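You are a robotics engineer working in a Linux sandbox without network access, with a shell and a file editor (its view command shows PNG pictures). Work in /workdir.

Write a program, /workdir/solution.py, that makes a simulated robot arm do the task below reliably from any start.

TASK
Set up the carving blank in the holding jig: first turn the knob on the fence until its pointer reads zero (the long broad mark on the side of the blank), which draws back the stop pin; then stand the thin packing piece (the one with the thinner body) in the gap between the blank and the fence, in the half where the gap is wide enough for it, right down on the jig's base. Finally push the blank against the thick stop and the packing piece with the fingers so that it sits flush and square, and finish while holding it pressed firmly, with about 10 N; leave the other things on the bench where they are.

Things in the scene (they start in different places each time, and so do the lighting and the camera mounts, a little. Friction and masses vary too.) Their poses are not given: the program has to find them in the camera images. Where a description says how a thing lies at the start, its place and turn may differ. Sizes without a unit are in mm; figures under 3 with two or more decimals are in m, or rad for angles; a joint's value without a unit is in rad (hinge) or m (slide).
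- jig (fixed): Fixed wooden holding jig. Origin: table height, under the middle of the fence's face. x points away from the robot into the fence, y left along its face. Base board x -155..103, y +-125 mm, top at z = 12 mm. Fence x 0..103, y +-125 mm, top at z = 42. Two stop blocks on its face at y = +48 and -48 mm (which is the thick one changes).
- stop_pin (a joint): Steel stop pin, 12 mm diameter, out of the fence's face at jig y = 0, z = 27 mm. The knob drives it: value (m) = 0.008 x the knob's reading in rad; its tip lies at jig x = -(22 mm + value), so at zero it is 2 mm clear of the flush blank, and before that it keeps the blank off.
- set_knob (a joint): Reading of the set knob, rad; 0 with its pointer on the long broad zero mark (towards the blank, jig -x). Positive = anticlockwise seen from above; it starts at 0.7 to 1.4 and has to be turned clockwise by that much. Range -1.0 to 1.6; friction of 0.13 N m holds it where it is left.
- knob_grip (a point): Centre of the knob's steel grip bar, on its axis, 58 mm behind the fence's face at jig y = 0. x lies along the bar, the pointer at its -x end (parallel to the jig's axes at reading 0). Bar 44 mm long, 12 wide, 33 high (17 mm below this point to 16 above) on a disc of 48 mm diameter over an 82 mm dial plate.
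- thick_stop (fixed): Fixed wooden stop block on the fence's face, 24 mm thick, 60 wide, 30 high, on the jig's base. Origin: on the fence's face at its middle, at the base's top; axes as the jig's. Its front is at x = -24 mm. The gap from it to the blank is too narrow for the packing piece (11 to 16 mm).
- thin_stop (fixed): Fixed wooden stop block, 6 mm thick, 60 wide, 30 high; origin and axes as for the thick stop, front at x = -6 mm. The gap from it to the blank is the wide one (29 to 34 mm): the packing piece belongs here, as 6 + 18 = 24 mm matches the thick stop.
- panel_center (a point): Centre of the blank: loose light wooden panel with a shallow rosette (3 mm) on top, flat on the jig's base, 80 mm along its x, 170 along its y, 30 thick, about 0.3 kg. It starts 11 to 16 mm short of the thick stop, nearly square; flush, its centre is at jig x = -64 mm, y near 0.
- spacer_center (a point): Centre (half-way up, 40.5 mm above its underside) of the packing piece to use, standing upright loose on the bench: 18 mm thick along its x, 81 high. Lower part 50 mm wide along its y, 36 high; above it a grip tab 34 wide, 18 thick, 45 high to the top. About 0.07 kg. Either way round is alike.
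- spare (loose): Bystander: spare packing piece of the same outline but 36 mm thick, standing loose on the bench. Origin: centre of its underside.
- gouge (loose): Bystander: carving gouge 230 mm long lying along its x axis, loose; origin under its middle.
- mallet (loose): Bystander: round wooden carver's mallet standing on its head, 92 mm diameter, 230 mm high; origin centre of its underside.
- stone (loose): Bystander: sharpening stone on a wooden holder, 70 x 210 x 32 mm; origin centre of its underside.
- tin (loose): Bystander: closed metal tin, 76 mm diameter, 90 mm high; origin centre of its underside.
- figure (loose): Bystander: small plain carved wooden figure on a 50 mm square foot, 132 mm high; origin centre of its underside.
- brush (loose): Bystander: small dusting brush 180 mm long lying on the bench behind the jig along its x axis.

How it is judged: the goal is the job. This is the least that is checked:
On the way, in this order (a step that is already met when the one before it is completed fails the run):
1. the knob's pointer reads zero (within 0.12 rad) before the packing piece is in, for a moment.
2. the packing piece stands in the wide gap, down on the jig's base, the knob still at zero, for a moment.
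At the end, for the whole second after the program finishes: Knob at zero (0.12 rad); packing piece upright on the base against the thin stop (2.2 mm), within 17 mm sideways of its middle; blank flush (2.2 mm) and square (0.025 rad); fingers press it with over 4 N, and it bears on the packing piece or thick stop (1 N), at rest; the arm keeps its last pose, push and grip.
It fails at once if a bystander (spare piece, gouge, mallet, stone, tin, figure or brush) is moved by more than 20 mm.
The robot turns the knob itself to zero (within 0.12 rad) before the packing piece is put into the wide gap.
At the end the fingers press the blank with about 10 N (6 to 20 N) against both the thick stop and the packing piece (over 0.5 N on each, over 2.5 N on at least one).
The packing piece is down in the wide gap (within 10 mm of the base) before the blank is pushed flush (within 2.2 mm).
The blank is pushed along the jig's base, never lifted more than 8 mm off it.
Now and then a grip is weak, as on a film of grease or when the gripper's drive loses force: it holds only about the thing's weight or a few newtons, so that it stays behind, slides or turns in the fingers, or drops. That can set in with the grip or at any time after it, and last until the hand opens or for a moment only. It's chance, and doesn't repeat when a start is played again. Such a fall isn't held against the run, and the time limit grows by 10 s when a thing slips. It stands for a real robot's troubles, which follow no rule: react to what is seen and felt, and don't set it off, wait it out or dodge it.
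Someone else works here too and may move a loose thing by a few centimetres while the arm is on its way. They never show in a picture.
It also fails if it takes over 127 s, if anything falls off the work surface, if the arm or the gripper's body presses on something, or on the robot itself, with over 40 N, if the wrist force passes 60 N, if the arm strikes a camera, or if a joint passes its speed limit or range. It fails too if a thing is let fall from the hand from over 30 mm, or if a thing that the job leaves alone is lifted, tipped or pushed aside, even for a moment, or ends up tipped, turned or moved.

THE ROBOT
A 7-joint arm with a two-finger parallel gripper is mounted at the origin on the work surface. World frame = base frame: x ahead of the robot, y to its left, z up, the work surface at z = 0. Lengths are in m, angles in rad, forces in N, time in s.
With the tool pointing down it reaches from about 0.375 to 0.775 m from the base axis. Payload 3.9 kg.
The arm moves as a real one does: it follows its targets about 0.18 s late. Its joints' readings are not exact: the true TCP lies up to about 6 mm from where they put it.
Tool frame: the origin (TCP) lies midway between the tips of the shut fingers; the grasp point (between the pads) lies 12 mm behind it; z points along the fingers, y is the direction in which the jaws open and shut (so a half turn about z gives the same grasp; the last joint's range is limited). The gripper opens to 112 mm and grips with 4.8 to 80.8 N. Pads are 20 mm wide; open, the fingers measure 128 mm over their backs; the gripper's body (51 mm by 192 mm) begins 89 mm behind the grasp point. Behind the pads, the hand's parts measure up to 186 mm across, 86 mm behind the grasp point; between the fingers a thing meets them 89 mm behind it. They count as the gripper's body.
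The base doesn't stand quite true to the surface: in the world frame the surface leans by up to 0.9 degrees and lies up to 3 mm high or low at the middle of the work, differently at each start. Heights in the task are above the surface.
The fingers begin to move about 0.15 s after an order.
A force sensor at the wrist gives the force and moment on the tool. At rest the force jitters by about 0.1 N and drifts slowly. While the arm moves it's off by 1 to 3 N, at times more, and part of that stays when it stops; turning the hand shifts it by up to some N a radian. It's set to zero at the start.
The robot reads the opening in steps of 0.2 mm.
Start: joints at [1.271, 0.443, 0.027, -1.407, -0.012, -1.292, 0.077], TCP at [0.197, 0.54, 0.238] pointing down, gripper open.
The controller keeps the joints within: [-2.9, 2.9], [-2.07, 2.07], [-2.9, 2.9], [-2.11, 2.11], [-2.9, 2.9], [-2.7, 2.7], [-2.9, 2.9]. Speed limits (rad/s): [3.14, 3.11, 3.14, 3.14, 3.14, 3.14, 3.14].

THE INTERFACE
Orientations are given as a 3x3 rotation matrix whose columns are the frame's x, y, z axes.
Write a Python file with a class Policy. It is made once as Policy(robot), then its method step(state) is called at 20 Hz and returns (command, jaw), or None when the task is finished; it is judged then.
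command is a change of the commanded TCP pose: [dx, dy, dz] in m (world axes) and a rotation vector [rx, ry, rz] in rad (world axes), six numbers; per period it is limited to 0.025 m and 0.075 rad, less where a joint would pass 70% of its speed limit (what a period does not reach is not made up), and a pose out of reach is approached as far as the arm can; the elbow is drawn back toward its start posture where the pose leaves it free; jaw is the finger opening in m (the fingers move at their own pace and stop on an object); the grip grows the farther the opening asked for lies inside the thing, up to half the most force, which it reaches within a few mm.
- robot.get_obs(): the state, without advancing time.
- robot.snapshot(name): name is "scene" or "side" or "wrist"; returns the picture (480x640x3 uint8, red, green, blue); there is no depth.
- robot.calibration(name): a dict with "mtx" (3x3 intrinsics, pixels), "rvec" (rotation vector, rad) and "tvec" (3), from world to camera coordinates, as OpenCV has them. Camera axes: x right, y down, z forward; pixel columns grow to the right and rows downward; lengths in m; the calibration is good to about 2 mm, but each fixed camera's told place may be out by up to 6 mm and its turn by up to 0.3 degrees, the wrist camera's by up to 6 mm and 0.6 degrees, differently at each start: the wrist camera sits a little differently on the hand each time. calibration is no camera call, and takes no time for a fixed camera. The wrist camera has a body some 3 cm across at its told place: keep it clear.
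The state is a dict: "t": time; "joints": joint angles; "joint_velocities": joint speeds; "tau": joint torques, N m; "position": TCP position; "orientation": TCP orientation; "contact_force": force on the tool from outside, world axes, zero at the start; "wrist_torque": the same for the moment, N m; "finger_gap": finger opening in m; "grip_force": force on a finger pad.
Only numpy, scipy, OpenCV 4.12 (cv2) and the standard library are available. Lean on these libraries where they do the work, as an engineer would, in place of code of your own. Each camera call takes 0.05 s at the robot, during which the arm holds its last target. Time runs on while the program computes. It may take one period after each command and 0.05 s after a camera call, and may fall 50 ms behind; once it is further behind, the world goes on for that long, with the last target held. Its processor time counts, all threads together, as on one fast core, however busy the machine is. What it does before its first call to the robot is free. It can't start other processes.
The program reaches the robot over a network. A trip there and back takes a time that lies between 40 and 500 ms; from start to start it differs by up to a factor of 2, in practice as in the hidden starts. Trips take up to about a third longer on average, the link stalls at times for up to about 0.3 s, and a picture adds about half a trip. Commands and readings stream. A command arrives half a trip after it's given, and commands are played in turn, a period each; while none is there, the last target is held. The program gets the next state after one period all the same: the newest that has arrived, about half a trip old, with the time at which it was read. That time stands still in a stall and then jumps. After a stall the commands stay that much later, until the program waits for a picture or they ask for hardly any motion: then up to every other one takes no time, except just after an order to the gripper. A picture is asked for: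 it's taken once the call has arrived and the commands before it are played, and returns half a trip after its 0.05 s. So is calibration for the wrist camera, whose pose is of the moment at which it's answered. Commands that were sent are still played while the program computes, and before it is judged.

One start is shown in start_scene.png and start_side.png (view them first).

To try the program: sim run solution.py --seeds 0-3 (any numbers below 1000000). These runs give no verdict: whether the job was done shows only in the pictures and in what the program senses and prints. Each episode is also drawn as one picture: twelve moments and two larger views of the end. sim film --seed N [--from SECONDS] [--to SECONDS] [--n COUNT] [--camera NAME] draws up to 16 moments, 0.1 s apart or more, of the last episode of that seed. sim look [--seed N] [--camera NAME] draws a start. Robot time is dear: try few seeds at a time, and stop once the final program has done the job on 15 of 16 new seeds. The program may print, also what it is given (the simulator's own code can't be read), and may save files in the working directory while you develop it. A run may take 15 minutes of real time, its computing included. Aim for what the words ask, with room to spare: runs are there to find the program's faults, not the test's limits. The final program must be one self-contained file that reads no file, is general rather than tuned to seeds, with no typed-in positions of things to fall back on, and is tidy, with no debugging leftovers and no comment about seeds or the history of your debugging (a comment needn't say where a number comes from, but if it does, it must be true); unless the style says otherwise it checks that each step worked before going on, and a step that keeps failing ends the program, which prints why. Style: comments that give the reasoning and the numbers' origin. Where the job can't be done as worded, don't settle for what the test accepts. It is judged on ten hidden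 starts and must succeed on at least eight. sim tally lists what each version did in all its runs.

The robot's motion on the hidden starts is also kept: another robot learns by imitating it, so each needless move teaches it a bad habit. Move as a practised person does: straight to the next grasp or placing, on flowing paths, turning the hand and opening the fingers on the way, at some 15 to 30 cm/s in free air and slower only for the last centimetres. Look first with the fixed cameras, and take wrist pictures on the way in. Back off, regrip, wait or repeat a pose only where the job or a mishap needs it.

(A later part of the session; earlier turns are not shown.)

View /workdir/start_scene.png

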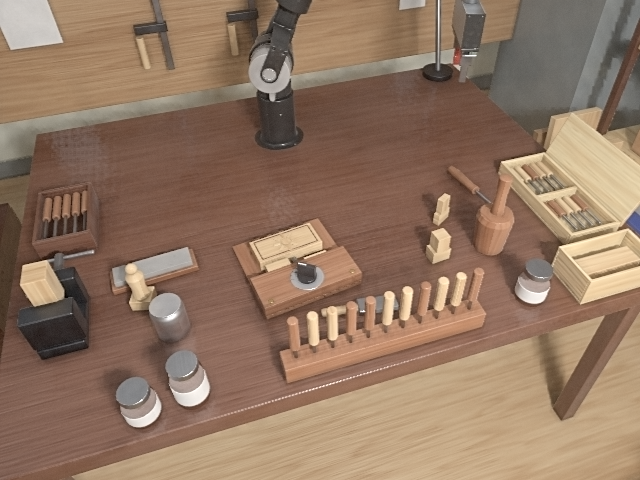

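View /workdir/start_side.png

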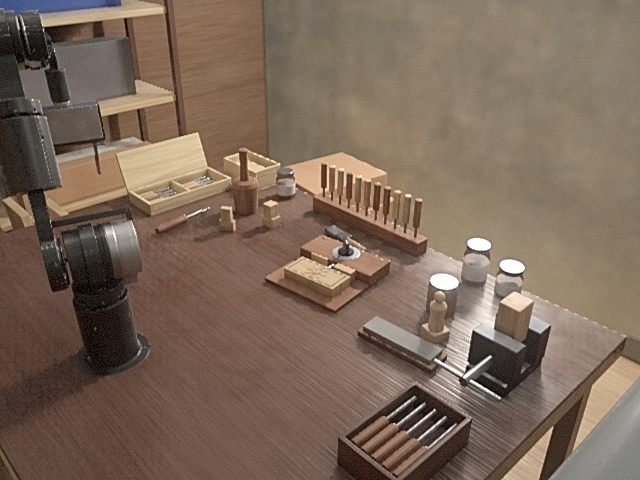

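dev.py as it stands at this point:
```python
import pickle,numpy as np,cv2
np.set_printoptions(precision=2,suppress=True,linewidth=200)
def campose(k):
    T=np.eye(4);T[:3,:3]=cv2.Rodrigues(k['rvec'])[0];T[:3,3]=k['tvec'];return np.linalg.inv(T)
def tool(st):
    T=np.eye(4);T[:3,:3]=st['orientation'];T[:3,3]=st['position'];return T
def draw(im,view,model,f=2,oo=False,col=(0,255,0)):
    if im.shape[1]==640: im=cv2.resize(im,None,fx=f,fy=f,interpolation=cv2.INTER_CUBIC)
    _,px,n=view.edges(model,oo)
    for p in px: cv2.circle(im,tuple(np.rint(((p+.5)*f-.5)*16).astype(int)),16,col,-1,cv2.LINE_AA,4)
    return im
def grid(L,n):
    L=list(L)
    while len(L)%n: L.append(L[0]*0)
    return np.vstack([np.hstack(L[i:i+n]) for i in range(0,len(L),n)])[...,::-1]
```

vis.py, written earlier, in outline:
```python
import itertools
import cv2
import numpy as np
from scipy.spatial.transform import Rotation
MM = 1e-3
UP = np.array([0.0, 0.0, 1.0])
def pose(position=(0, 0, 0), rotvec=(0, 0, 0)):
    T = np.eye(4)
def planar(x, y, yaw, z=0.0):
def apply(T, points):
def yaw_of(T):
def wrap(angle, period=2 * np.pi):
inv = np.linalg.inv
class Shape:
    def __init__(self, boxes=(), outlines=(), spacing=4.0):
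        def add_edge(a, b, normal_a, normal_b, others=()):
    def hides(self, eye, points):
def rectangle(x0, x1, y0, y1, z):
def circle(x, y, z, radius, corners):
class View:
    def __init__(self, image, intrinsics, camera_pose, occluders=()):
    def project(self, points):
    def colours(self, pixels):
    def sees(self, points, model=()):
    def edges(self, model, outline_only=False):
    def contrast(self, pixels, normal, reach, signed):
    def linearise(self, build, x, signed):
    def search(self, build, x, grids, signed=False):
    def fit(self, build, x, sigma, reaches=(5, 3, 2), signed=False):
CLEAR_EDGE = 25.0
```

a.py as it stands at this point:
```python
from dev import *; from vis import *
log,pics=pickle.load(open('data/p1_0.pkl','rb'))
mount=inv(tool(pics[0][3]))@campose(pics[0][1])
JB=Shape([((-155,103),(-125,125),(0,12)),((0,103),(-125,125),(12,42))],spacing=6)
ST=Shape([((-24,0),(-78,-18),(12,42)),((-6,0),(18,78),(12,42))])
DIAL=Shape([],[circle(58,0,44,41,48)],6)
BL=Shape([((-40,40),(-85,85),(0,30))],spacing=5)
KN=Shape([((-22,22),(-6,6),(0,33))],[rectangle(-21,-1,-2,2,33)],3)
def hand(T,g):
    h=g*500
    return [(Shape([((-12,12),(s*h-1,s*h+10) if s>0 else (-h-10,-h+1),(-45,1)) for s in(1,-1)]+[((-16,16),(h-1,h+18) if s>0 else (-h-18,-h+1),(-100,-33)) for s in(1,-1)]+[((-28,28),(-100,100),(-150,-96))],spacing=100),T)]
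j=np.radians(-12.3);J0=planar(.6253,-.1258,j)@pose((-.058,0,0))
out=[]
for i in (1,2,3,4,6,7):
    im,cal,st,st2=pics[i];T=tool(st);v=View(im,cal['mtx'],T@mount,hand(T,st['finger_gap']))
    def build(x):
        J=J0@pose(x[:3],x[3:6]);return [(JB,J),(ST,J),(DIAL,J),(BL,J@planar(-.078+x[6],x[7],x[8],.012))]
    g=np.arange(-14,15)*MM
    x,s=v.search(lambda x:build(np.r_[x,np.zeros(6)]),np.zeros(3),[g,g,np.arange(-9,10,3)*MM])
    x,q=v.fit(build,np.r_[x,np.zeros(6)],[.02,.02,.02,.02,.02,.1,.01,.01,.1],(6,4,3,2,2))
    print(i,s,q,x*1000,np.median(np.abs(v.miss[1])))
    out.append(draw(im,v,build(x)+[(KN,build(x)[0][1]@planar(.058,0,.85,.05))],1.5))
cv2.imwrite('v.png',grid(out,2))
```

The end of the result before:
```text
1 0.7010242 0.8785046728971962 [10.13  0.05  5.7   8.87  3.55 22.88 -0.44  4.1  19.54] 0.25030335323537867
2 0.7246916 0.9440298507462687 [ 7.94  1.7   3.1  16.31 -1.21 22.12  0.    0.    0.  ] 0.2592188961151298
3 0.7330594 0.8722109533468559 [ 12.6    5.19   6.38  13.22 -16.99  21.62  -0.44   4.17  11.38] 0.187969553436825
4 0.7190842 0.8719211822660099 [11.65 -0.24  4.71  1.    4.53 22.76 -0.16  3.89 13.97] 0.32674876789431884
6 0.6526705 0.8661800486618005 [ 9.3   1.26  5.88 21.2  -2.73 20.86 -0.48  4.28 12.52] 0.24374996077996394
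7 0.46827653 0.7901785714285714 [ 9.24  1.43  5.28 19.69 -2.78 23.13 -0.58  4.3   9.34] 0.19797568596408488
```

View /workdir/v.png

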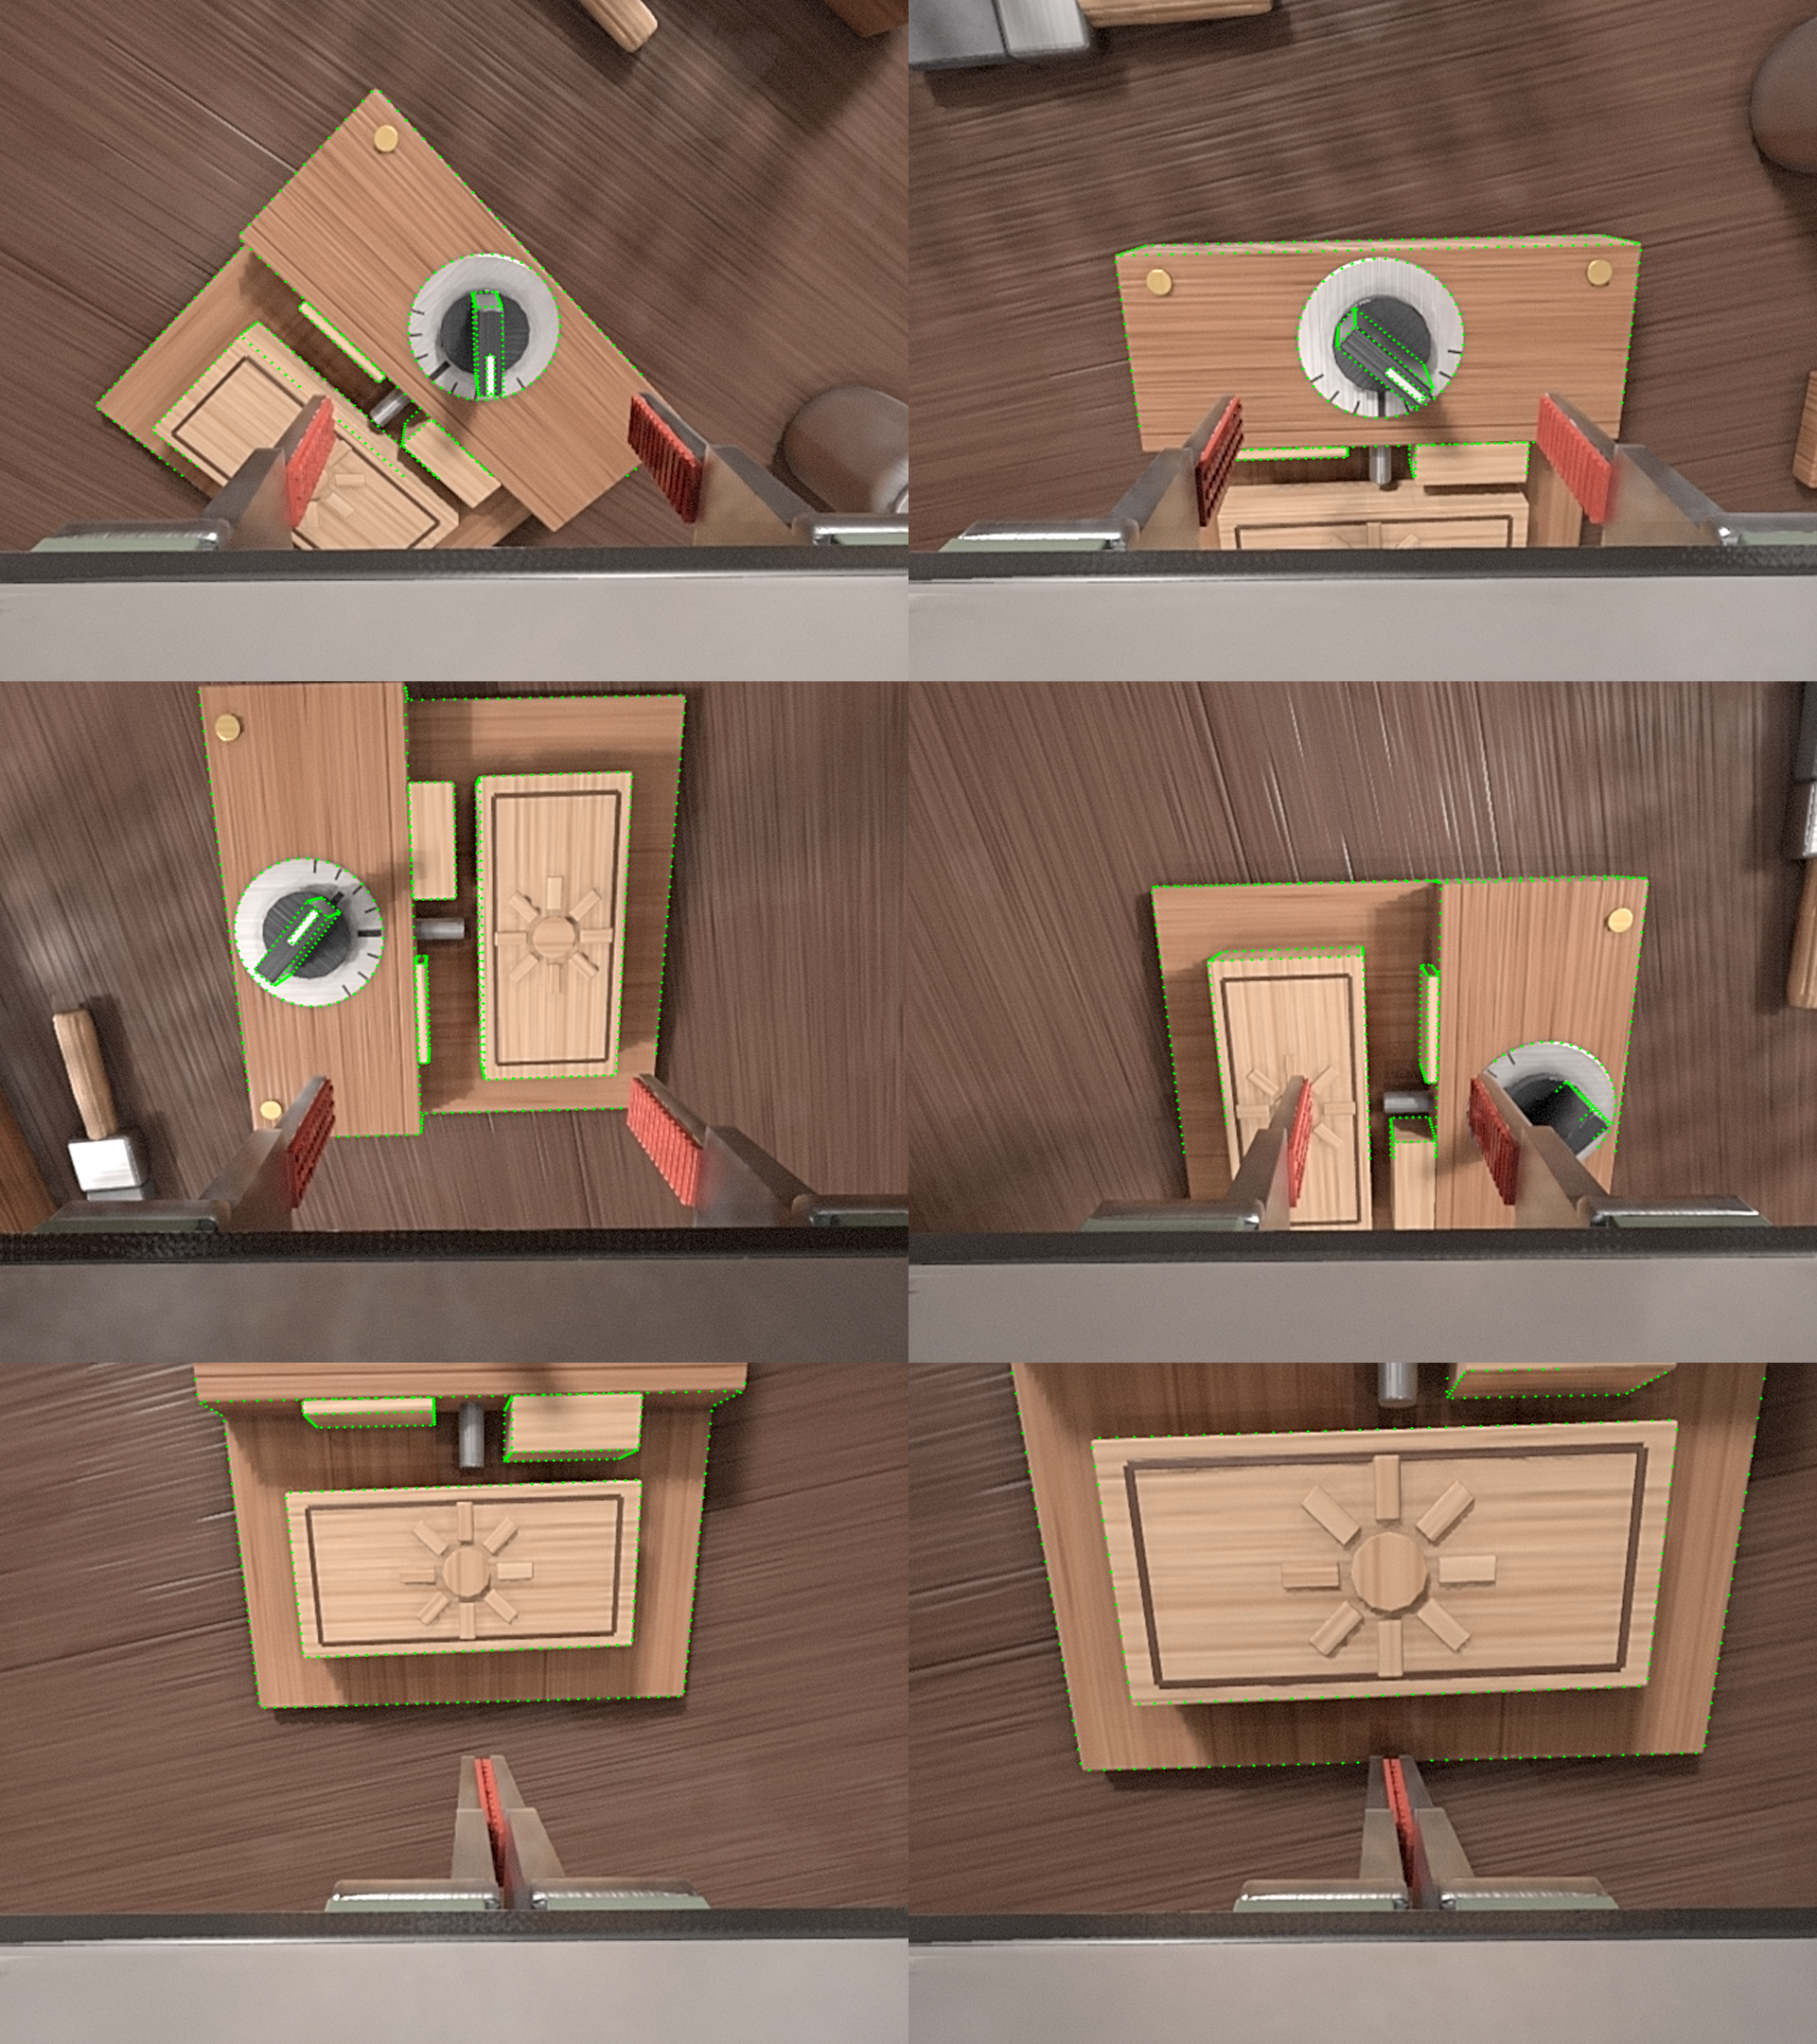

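```bash
cd /workdir; cat > a.py <<'E'
from dev import *; from vis import *
from scipy.optimize import minimize
D=[pickle.load(open(f'data/p0_{i}.pkl','rb')) for i in range(16)]
mount=inv(tool(D[0]['st']))@campose(D[0]['wrist_cal']);K=D[0]['wrist_cal']['mtx']
print(mount*1000)
# back-project hand-picked corners of seed 0's right pad on its inner plane
def bp(u,v,y):
    r=mount[:3,:3]@np.linalg.solve(K,[u,v,1]);C=mount[:3,3];return (C+r*(y-C[1])/r[1])*1000
for u,v in[(100,700),(92,825),(270,885),(250,1050)]: print(bp(420+u/4,255+(v-600)/4,.056))
for u,v in[(378,700),(388,820),(280,1060)]: print(bp(140+u/4,255+(v-600)/4,-.056))
def red(im): f=im.astype(np.float32);return f[...,0]-1.5*f[...,1]
def run(g,show=False):
    w,t,z0,z1=g;X=[];Q=[];out=[];M=[]
    P=Shape([((-w,w),(56,56+t),(z1,z0)),((-w,w),(-56-t,-56),(z1,z0))],spacing=1.5)
    for d in D:
        v=View(red(d['wrist']),K,mount)
        b=lambda x:[(P,pose(x[:3],x[3:]))]
        gg=np.arange(-8,8.1,1)*MM
        x,s=v.search(lambda x:b(np.r_[x,0,0,0]),np.zeros(3),[gg,gg,gg[::2]],True)
        x,q=v.fit(b,np.r_[x,0,0,0],[.004]*3+[.006]*3,(4,3,2,2),True);X.append(x);Q.append(q)
        M.append(np.mean(np.minimum(np.abs(v.miss[1]),1.5)))
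        if show: im=draw(d['wrist'],v,b(x),4,True);out.append(np.hstack([im[1040:1540,720:1020],im[1040:1540,1680:2060]]))
    if show: cv2.imwrite('v.png',grid(out[:9],3));print(np.array(X)*1000)
    print(g,np.mean(X,0)*1000,np.std(X,0)*1000,np.mean(Q).round(3),np.mean(M).round(3))
for g in[(10,2,0,-45),(9,2,0,-45),(9,2,0,-48),(9,2,0,-42),(9,3,0,-45),(8,2,0,-45)]: run(g)
run((9,2,0,-45),True)
E
python3 a.py
```

View /workdir/v.png

```text
[[   0.48 -962.64 -270.77   84.65]
 [1000.      0.63   -0.45  -11.92]
 [   0.6  -270.77  962.64 -190.75]
 [   0.      0.      0.   1000.  ]]
[ 6.53 56.   -4.73]
[-10.83  56.    -6.36]
[  8.28  56.   -55.92]
[-10.24  56.   -56.45]
[  5.   -56.    -1.27]
[-13.57 -56.     0.24]
[-12.61 -56.   -54.93]
(10, 2, 0, -45) [ 0.83 -1.6  -3.57  0.26  0.22  1.54] [2.3  2.5  2.5  3.08 1.32 5.28] 0.636 0.699
(9, 2, 0, -45) [ 0.35 -1.73 -3.81 -0.45 -0.28  4.78] [2.32 2.56 2.79 3.07 1.24 3.92] 0.787 0.52
(9, 2, 0, -48) [ 0.3  -1.96 -4.68  0.94  0.28  0.27] [2.32 2.47 2.91 2.79 1.15 4.8 ] 0.741 0.568
(9, 2, 0, -42) [ 0.33 -1.8  -4.12 -0.21 -0.17  3.34] [2.32 2.51 2.46 3.18 1.05 2.58] 0.723 0.604
(9, 3, 0, -45) [-0.06 -1.75 -4.11  1.36 -0.5   0.88] [2.25 2.41 3.01 3.26 0.99 4.8 ] 0.607 0.759
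(8, 2, 0, -45) [-0.05 -1.86 -3.99 -3.16 -1.04  3.23] [2.54 2.59 2.64 2.75 0.72 4.55] 0.597 0.764
[[-1.81  0.05 -4.43  4.94 -0.44  4.49]
 [-1.2  -5.57 -3.53  0.33 -0.38  4.1 ]
 [-3.26 -0.46 -2.14 -6.41  0.53  7.84]
 [ 1.45 -1.46 -5.12  0.84 -0.99  4.15]
 [ 2.26 -1.39  1.88 -0.05 -0.8   1.04]
 [ 5.36 -0.21 -0.77 -1.79 -1.22  6.88]
 [ 0.97  0.14 -7.38  2.5  -3.29  4.02]
 [ 0.9  -2.85 -4.11 -2.69 -0.19  2.93]
 [-0.37 -4.38 -8.57  3.23  1.67 -7.66]
 [ 1.71  0.95 -4.45 -1.66  1.23  5.89]
 [-2.25 -5.36  0.56  1.4   0.8   3.71]
 [-3.34  0.64 -1.14 -6.24  0.78  8.01]
 [ 3.1  -2.15 -6.22  0.29 -1.16  8.13]
 [ 1.52  1.87 -5.23 -3.82  0.66  9.69]
 [-1.12 -0.27 -3.6   1.16  0.25  7.93]
 [ 1.72 -7.18 -6.63  0.75 -1.96  5.37]]
(9, 2, 0, -45) [ 0.35 -1.73 -3.81 -0.45 -0.28  4.78] [2.32 2.56 2.79 3.07 1.24 3.92] 0.787 0.52
```

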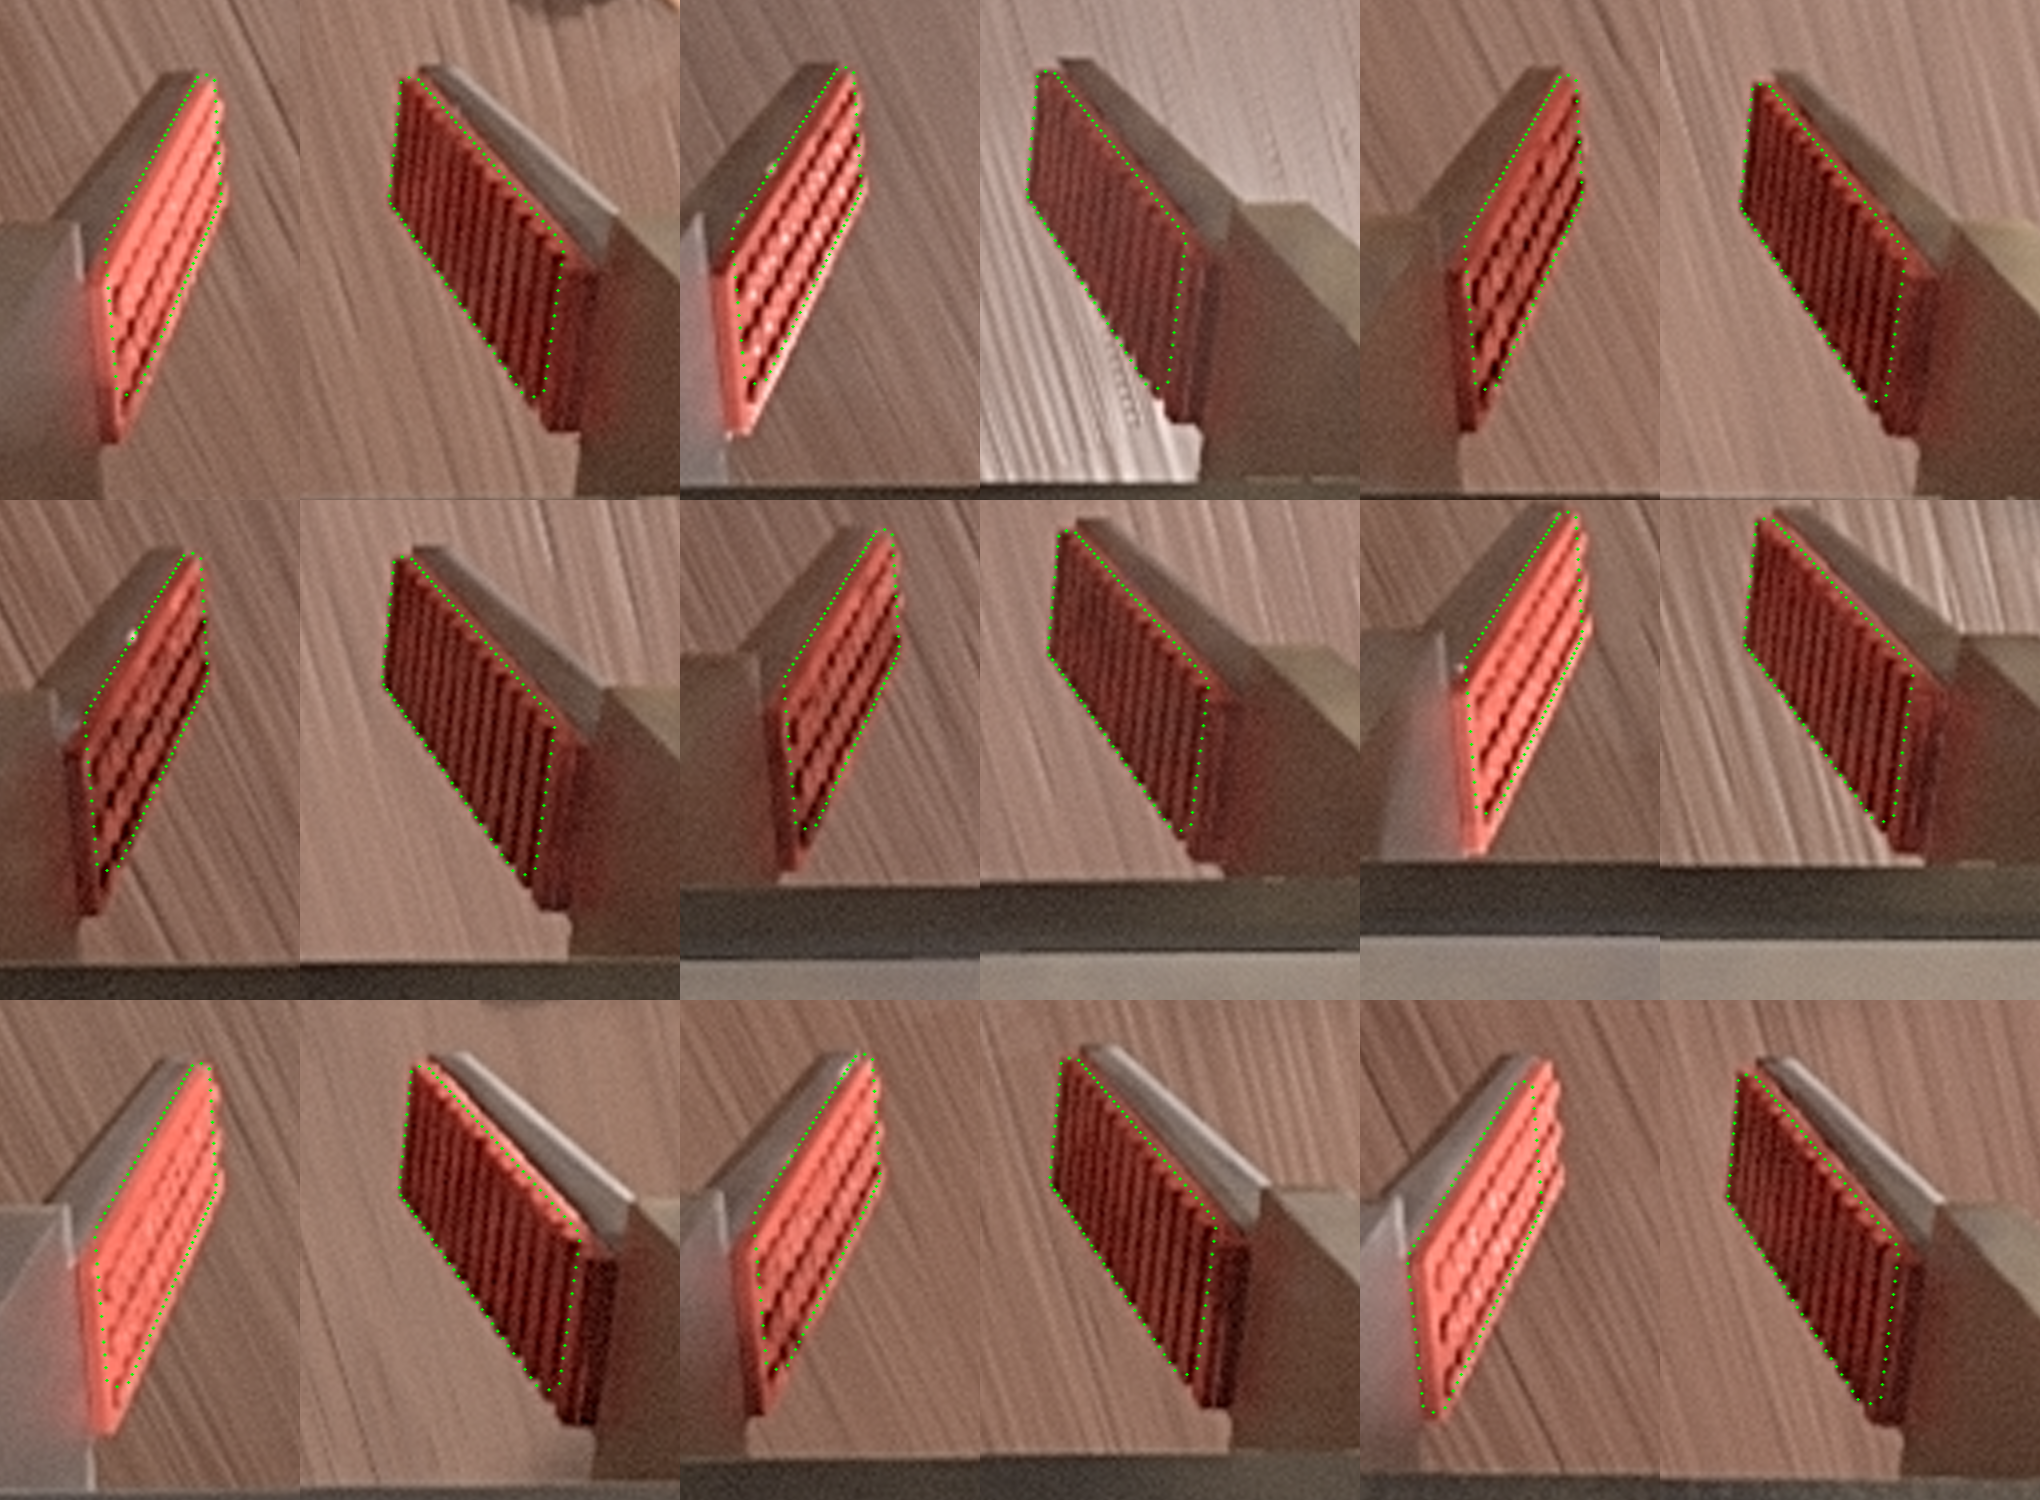

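```bash
cd /workdir; python3 - <<'E'
s=open('a.py').read()
i=s.index("for g in[(10")
s=s[:i]+'''for g in[(w,t,-2,z) for w in(9,9.5,10) for t in (1.5,2,2.5) for z in (-52,-53.5,-55)]: run(g)
run((9.5,2,-2,-53.5),True)
'''
open('a.py','w').write(s)
E
python3 a.py | tail -45
```

View /workdir/v.png

```text
[-12.61 -56.   -54.93]
(9, 1.5, -2, -52) [ 0.48 -2.13 -3.15  0.01  1.02 -1.73] [2.34 2.5  2.63 2.77 1.74 2.98] 0.722 0.563
(9, 1.5, -2, -53.5) [ 0.52 -1.97 -2.59  0.09  0.24  1.54] [2.36 2.52 2.51 3.   1.54 3.36] 0.731 0.558
(9, 1.5, -2, -55) [ 0.57 -1.77 -1.9  -0.35 -0.28  5.68] [2.37 2.51 2.52 3.09 1.28 3.43] 0.755 0.535
(9, 2, -2, -52) [ 0.31 -1.92 -2.74  1.75  0.93  1.43] [2.33 2.54 2.47 2.93 1.19 3.33] 0.748 0.571
(9, 2, -2, -53.5) [ 0.35 -1.75 -2.06  1.6   0.24  4.86] [2.33 2.53 2.53 2.84 1.25 3.39] 0.789 0.518
(9, 2, -2, -55) [ 0.39 -1.58 -1.26  0.51 -0.02  8.2 ] [2.32 2.51 2.48 3.03 1.26 3.25] 0.8 0.511
(9, 2.5, -2, -52) [ 0.11 -1.72 -2.27  3.04  0.95  3.64] [2.28 2.54 2.54 3.14 1.12 3.12] 0.738 0.621
(9, 2.5, -2, -53.5) [ 0.06 -1.55 -1.41  1.73  0.03  5.33] [2.27 2.52 2.52 2.91 1.45 3.07] 0.757 0.582
(9, 2.5, -2, -55) [ 0.07 -1.4  -0.61  0.7  -1.06  7.86] [2.26 2.5  2.41 3.13 1.46 2.86] 0.716 0.652
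(9.5, 1.5, -2, -52) [ 0.68 -2.03 -3.13  2.34 -0.35 -1.  ] [2.3  2.48 2.85 2.68 1.21 3.89] 0.741 0.602
(9.5, 1.5, -2, -53.5) [ 0.71 -1.9  -2.71  2.48 -0.9   1.66] [2.3  2.52 2.52 2.84 1.1  2.98] 0.766 0.572
(9.5, 1.5, -2, -55) [ 0.76 -1.7  -1.95  1.53 -0.81  5.71] [2.29 2.51 2.53 2.97 1.11 3.05] 0.8 0.516
(9.5, 2, -2, -52) [ 0.45 -1.89 -2.91  3.56 -0.39 -0.02] [2.27 2.53 2.56 3.26 1.3  2.91] 0.698 0.693
(9.5, 2, -2, -53.5) [ 0.45 -1.71 -2.11  2.59 -0.96  2.72] [2.23 2.52 2.53 2.98 1.54 2.72] 0.718 0.636
(9.5, 2, -2, -55) [ 0.49 -1.5  -1.2   0.64 -1.18  6.05] [2.22 2.51 2.49 3.27 1.62 2.67] 0.715 0.636
(9.5, 2.5, -2, -52) [-0.01 -1.66 -2.39  4.34  0.59 -1.53] [2.12 2.53 2.47 2.94 1.5  3.47] 0.675 0.683
(9.5, 2.5, -2, -53.5) [-0.02 -1.48 -1.36  2.14 -0.47  0.3 ] [2.11 2.53 2.51 3.02 1.63 4.11] 0.681 0.65
(9.5, 2.5, -2, -55) [ 0.05 -1.29 -0.51  0.75 -0.57  3.85] [2.07 2.52 2.38 2.79 1.92 4.2 ] 0.64 0.718
(10, 1.5, -2, -52) [ 0.98 -1.94 -2.73  1.32 -0.4  -1.15] [2.28 2.49 3.13 2.84 1.53 5.41] 0.666 0.728
(10, 1.5, -2, -53.5) [ 0.94 -1.84 -2.48  1.85 -0.28 -0.04] [2.19 2.52 2.6  2.87 1.6  3.11] 0.657 0.733
(10, 1.5, -2, -55) [ 0.98 -1.65 -1.8   1.07 -0.13  3.49] [2.2  2.51 2.6  2.74 1.59 3.04] 0.689 0.675
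(10, 2, -2, -52) [ 0.76 -1.87 -2.7   2.24  0.85 -2.84] [2.17 2.55 2.43 2.92 1.6  4.82] 0.618 0.753
(10, 2, -2, -53.5) [ 0.85 -1.68 -1.98  1.73  0.76  0.82] [2.18 2.53 2.52 2.74 1.46 4.91] 0.649 0.689
(10, 2, -2, -55) [ 0.85 -1.48 -1.13  0.05  0.48  3.69] [2.16 2.52 2.45 2.6  1.42 4.92] 0.643 0.7
(10, 2.5, -2, -52) [-0.04 -1.53 -2.05  3.28  0.81 -6.68] [1.96 2.46 2.46 3.11 1.45 5.84] 0.684 0.655
(10, 2.5, -2, -53.5) [ 0.23 -1.41 -1.14  1.06  0.55 -2.6 ] [1.98 2.45 2.39 2.79 1.35 7.26] 0.704 0.62
(10, 2.5, -2, -55) [ 0.16 -1.28 -0.5   0.15  0.44 -1.39] [1.93 2.53 2.4  3.25 1.42 6.47] 0.682 0.661
[[-1.9  -0.11 -3.15  7.96 -2.04 -1.27]
 [-0.56 -5.71 -2.29  3.99 -1.81  3.66]
 [-2.93 -0.43 -0.61 -1.79 -0.1   6.9 ]
 [ 1.55 -1.46 -3.45  4.26 -1.62  1.17]
 [ 2.44 -1.38  3.45  3.49 -0.53 -1.25]
 [ 5.19 -0.13  1.13 -0.65 -1.16  2.69]
 [ 0.8   0.11 -5.78  4.18 -1.72 -0.34]
 [ 1.33 -2.94 -3.19  4.49  1.1   0.27]
 [-0.42 -3.4  -2.97 -0.9  -1.07  5.16]
 [ 1.57  0.96 -2.73  0.7  -1.05  4.95]
 [-2.09 -5.46  1.68  6.09 -0.34 -0.24]
 [-3.07  0.65  0.19 -2.17  2.48  7.37]
 [ 3.   -2.23 -4.88  3.82 -3.71  2.26]
 [ 1.44  1.78 -3.96 -0.74  1.21  5.42]
 [-1.16 -0.38 -2.06  3.36 -1.93  2.69]
 [ 2.04 -7.2  -5.14  5.4  -3.04  4.11]]
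(9.5, 2, -2, -53.5) [ 0.45 -1.71 -2.11  2.59 -0.96  2.72] [2.23 2.52 2.53 2.98 1.54 2.72] 0.718 0.636
```

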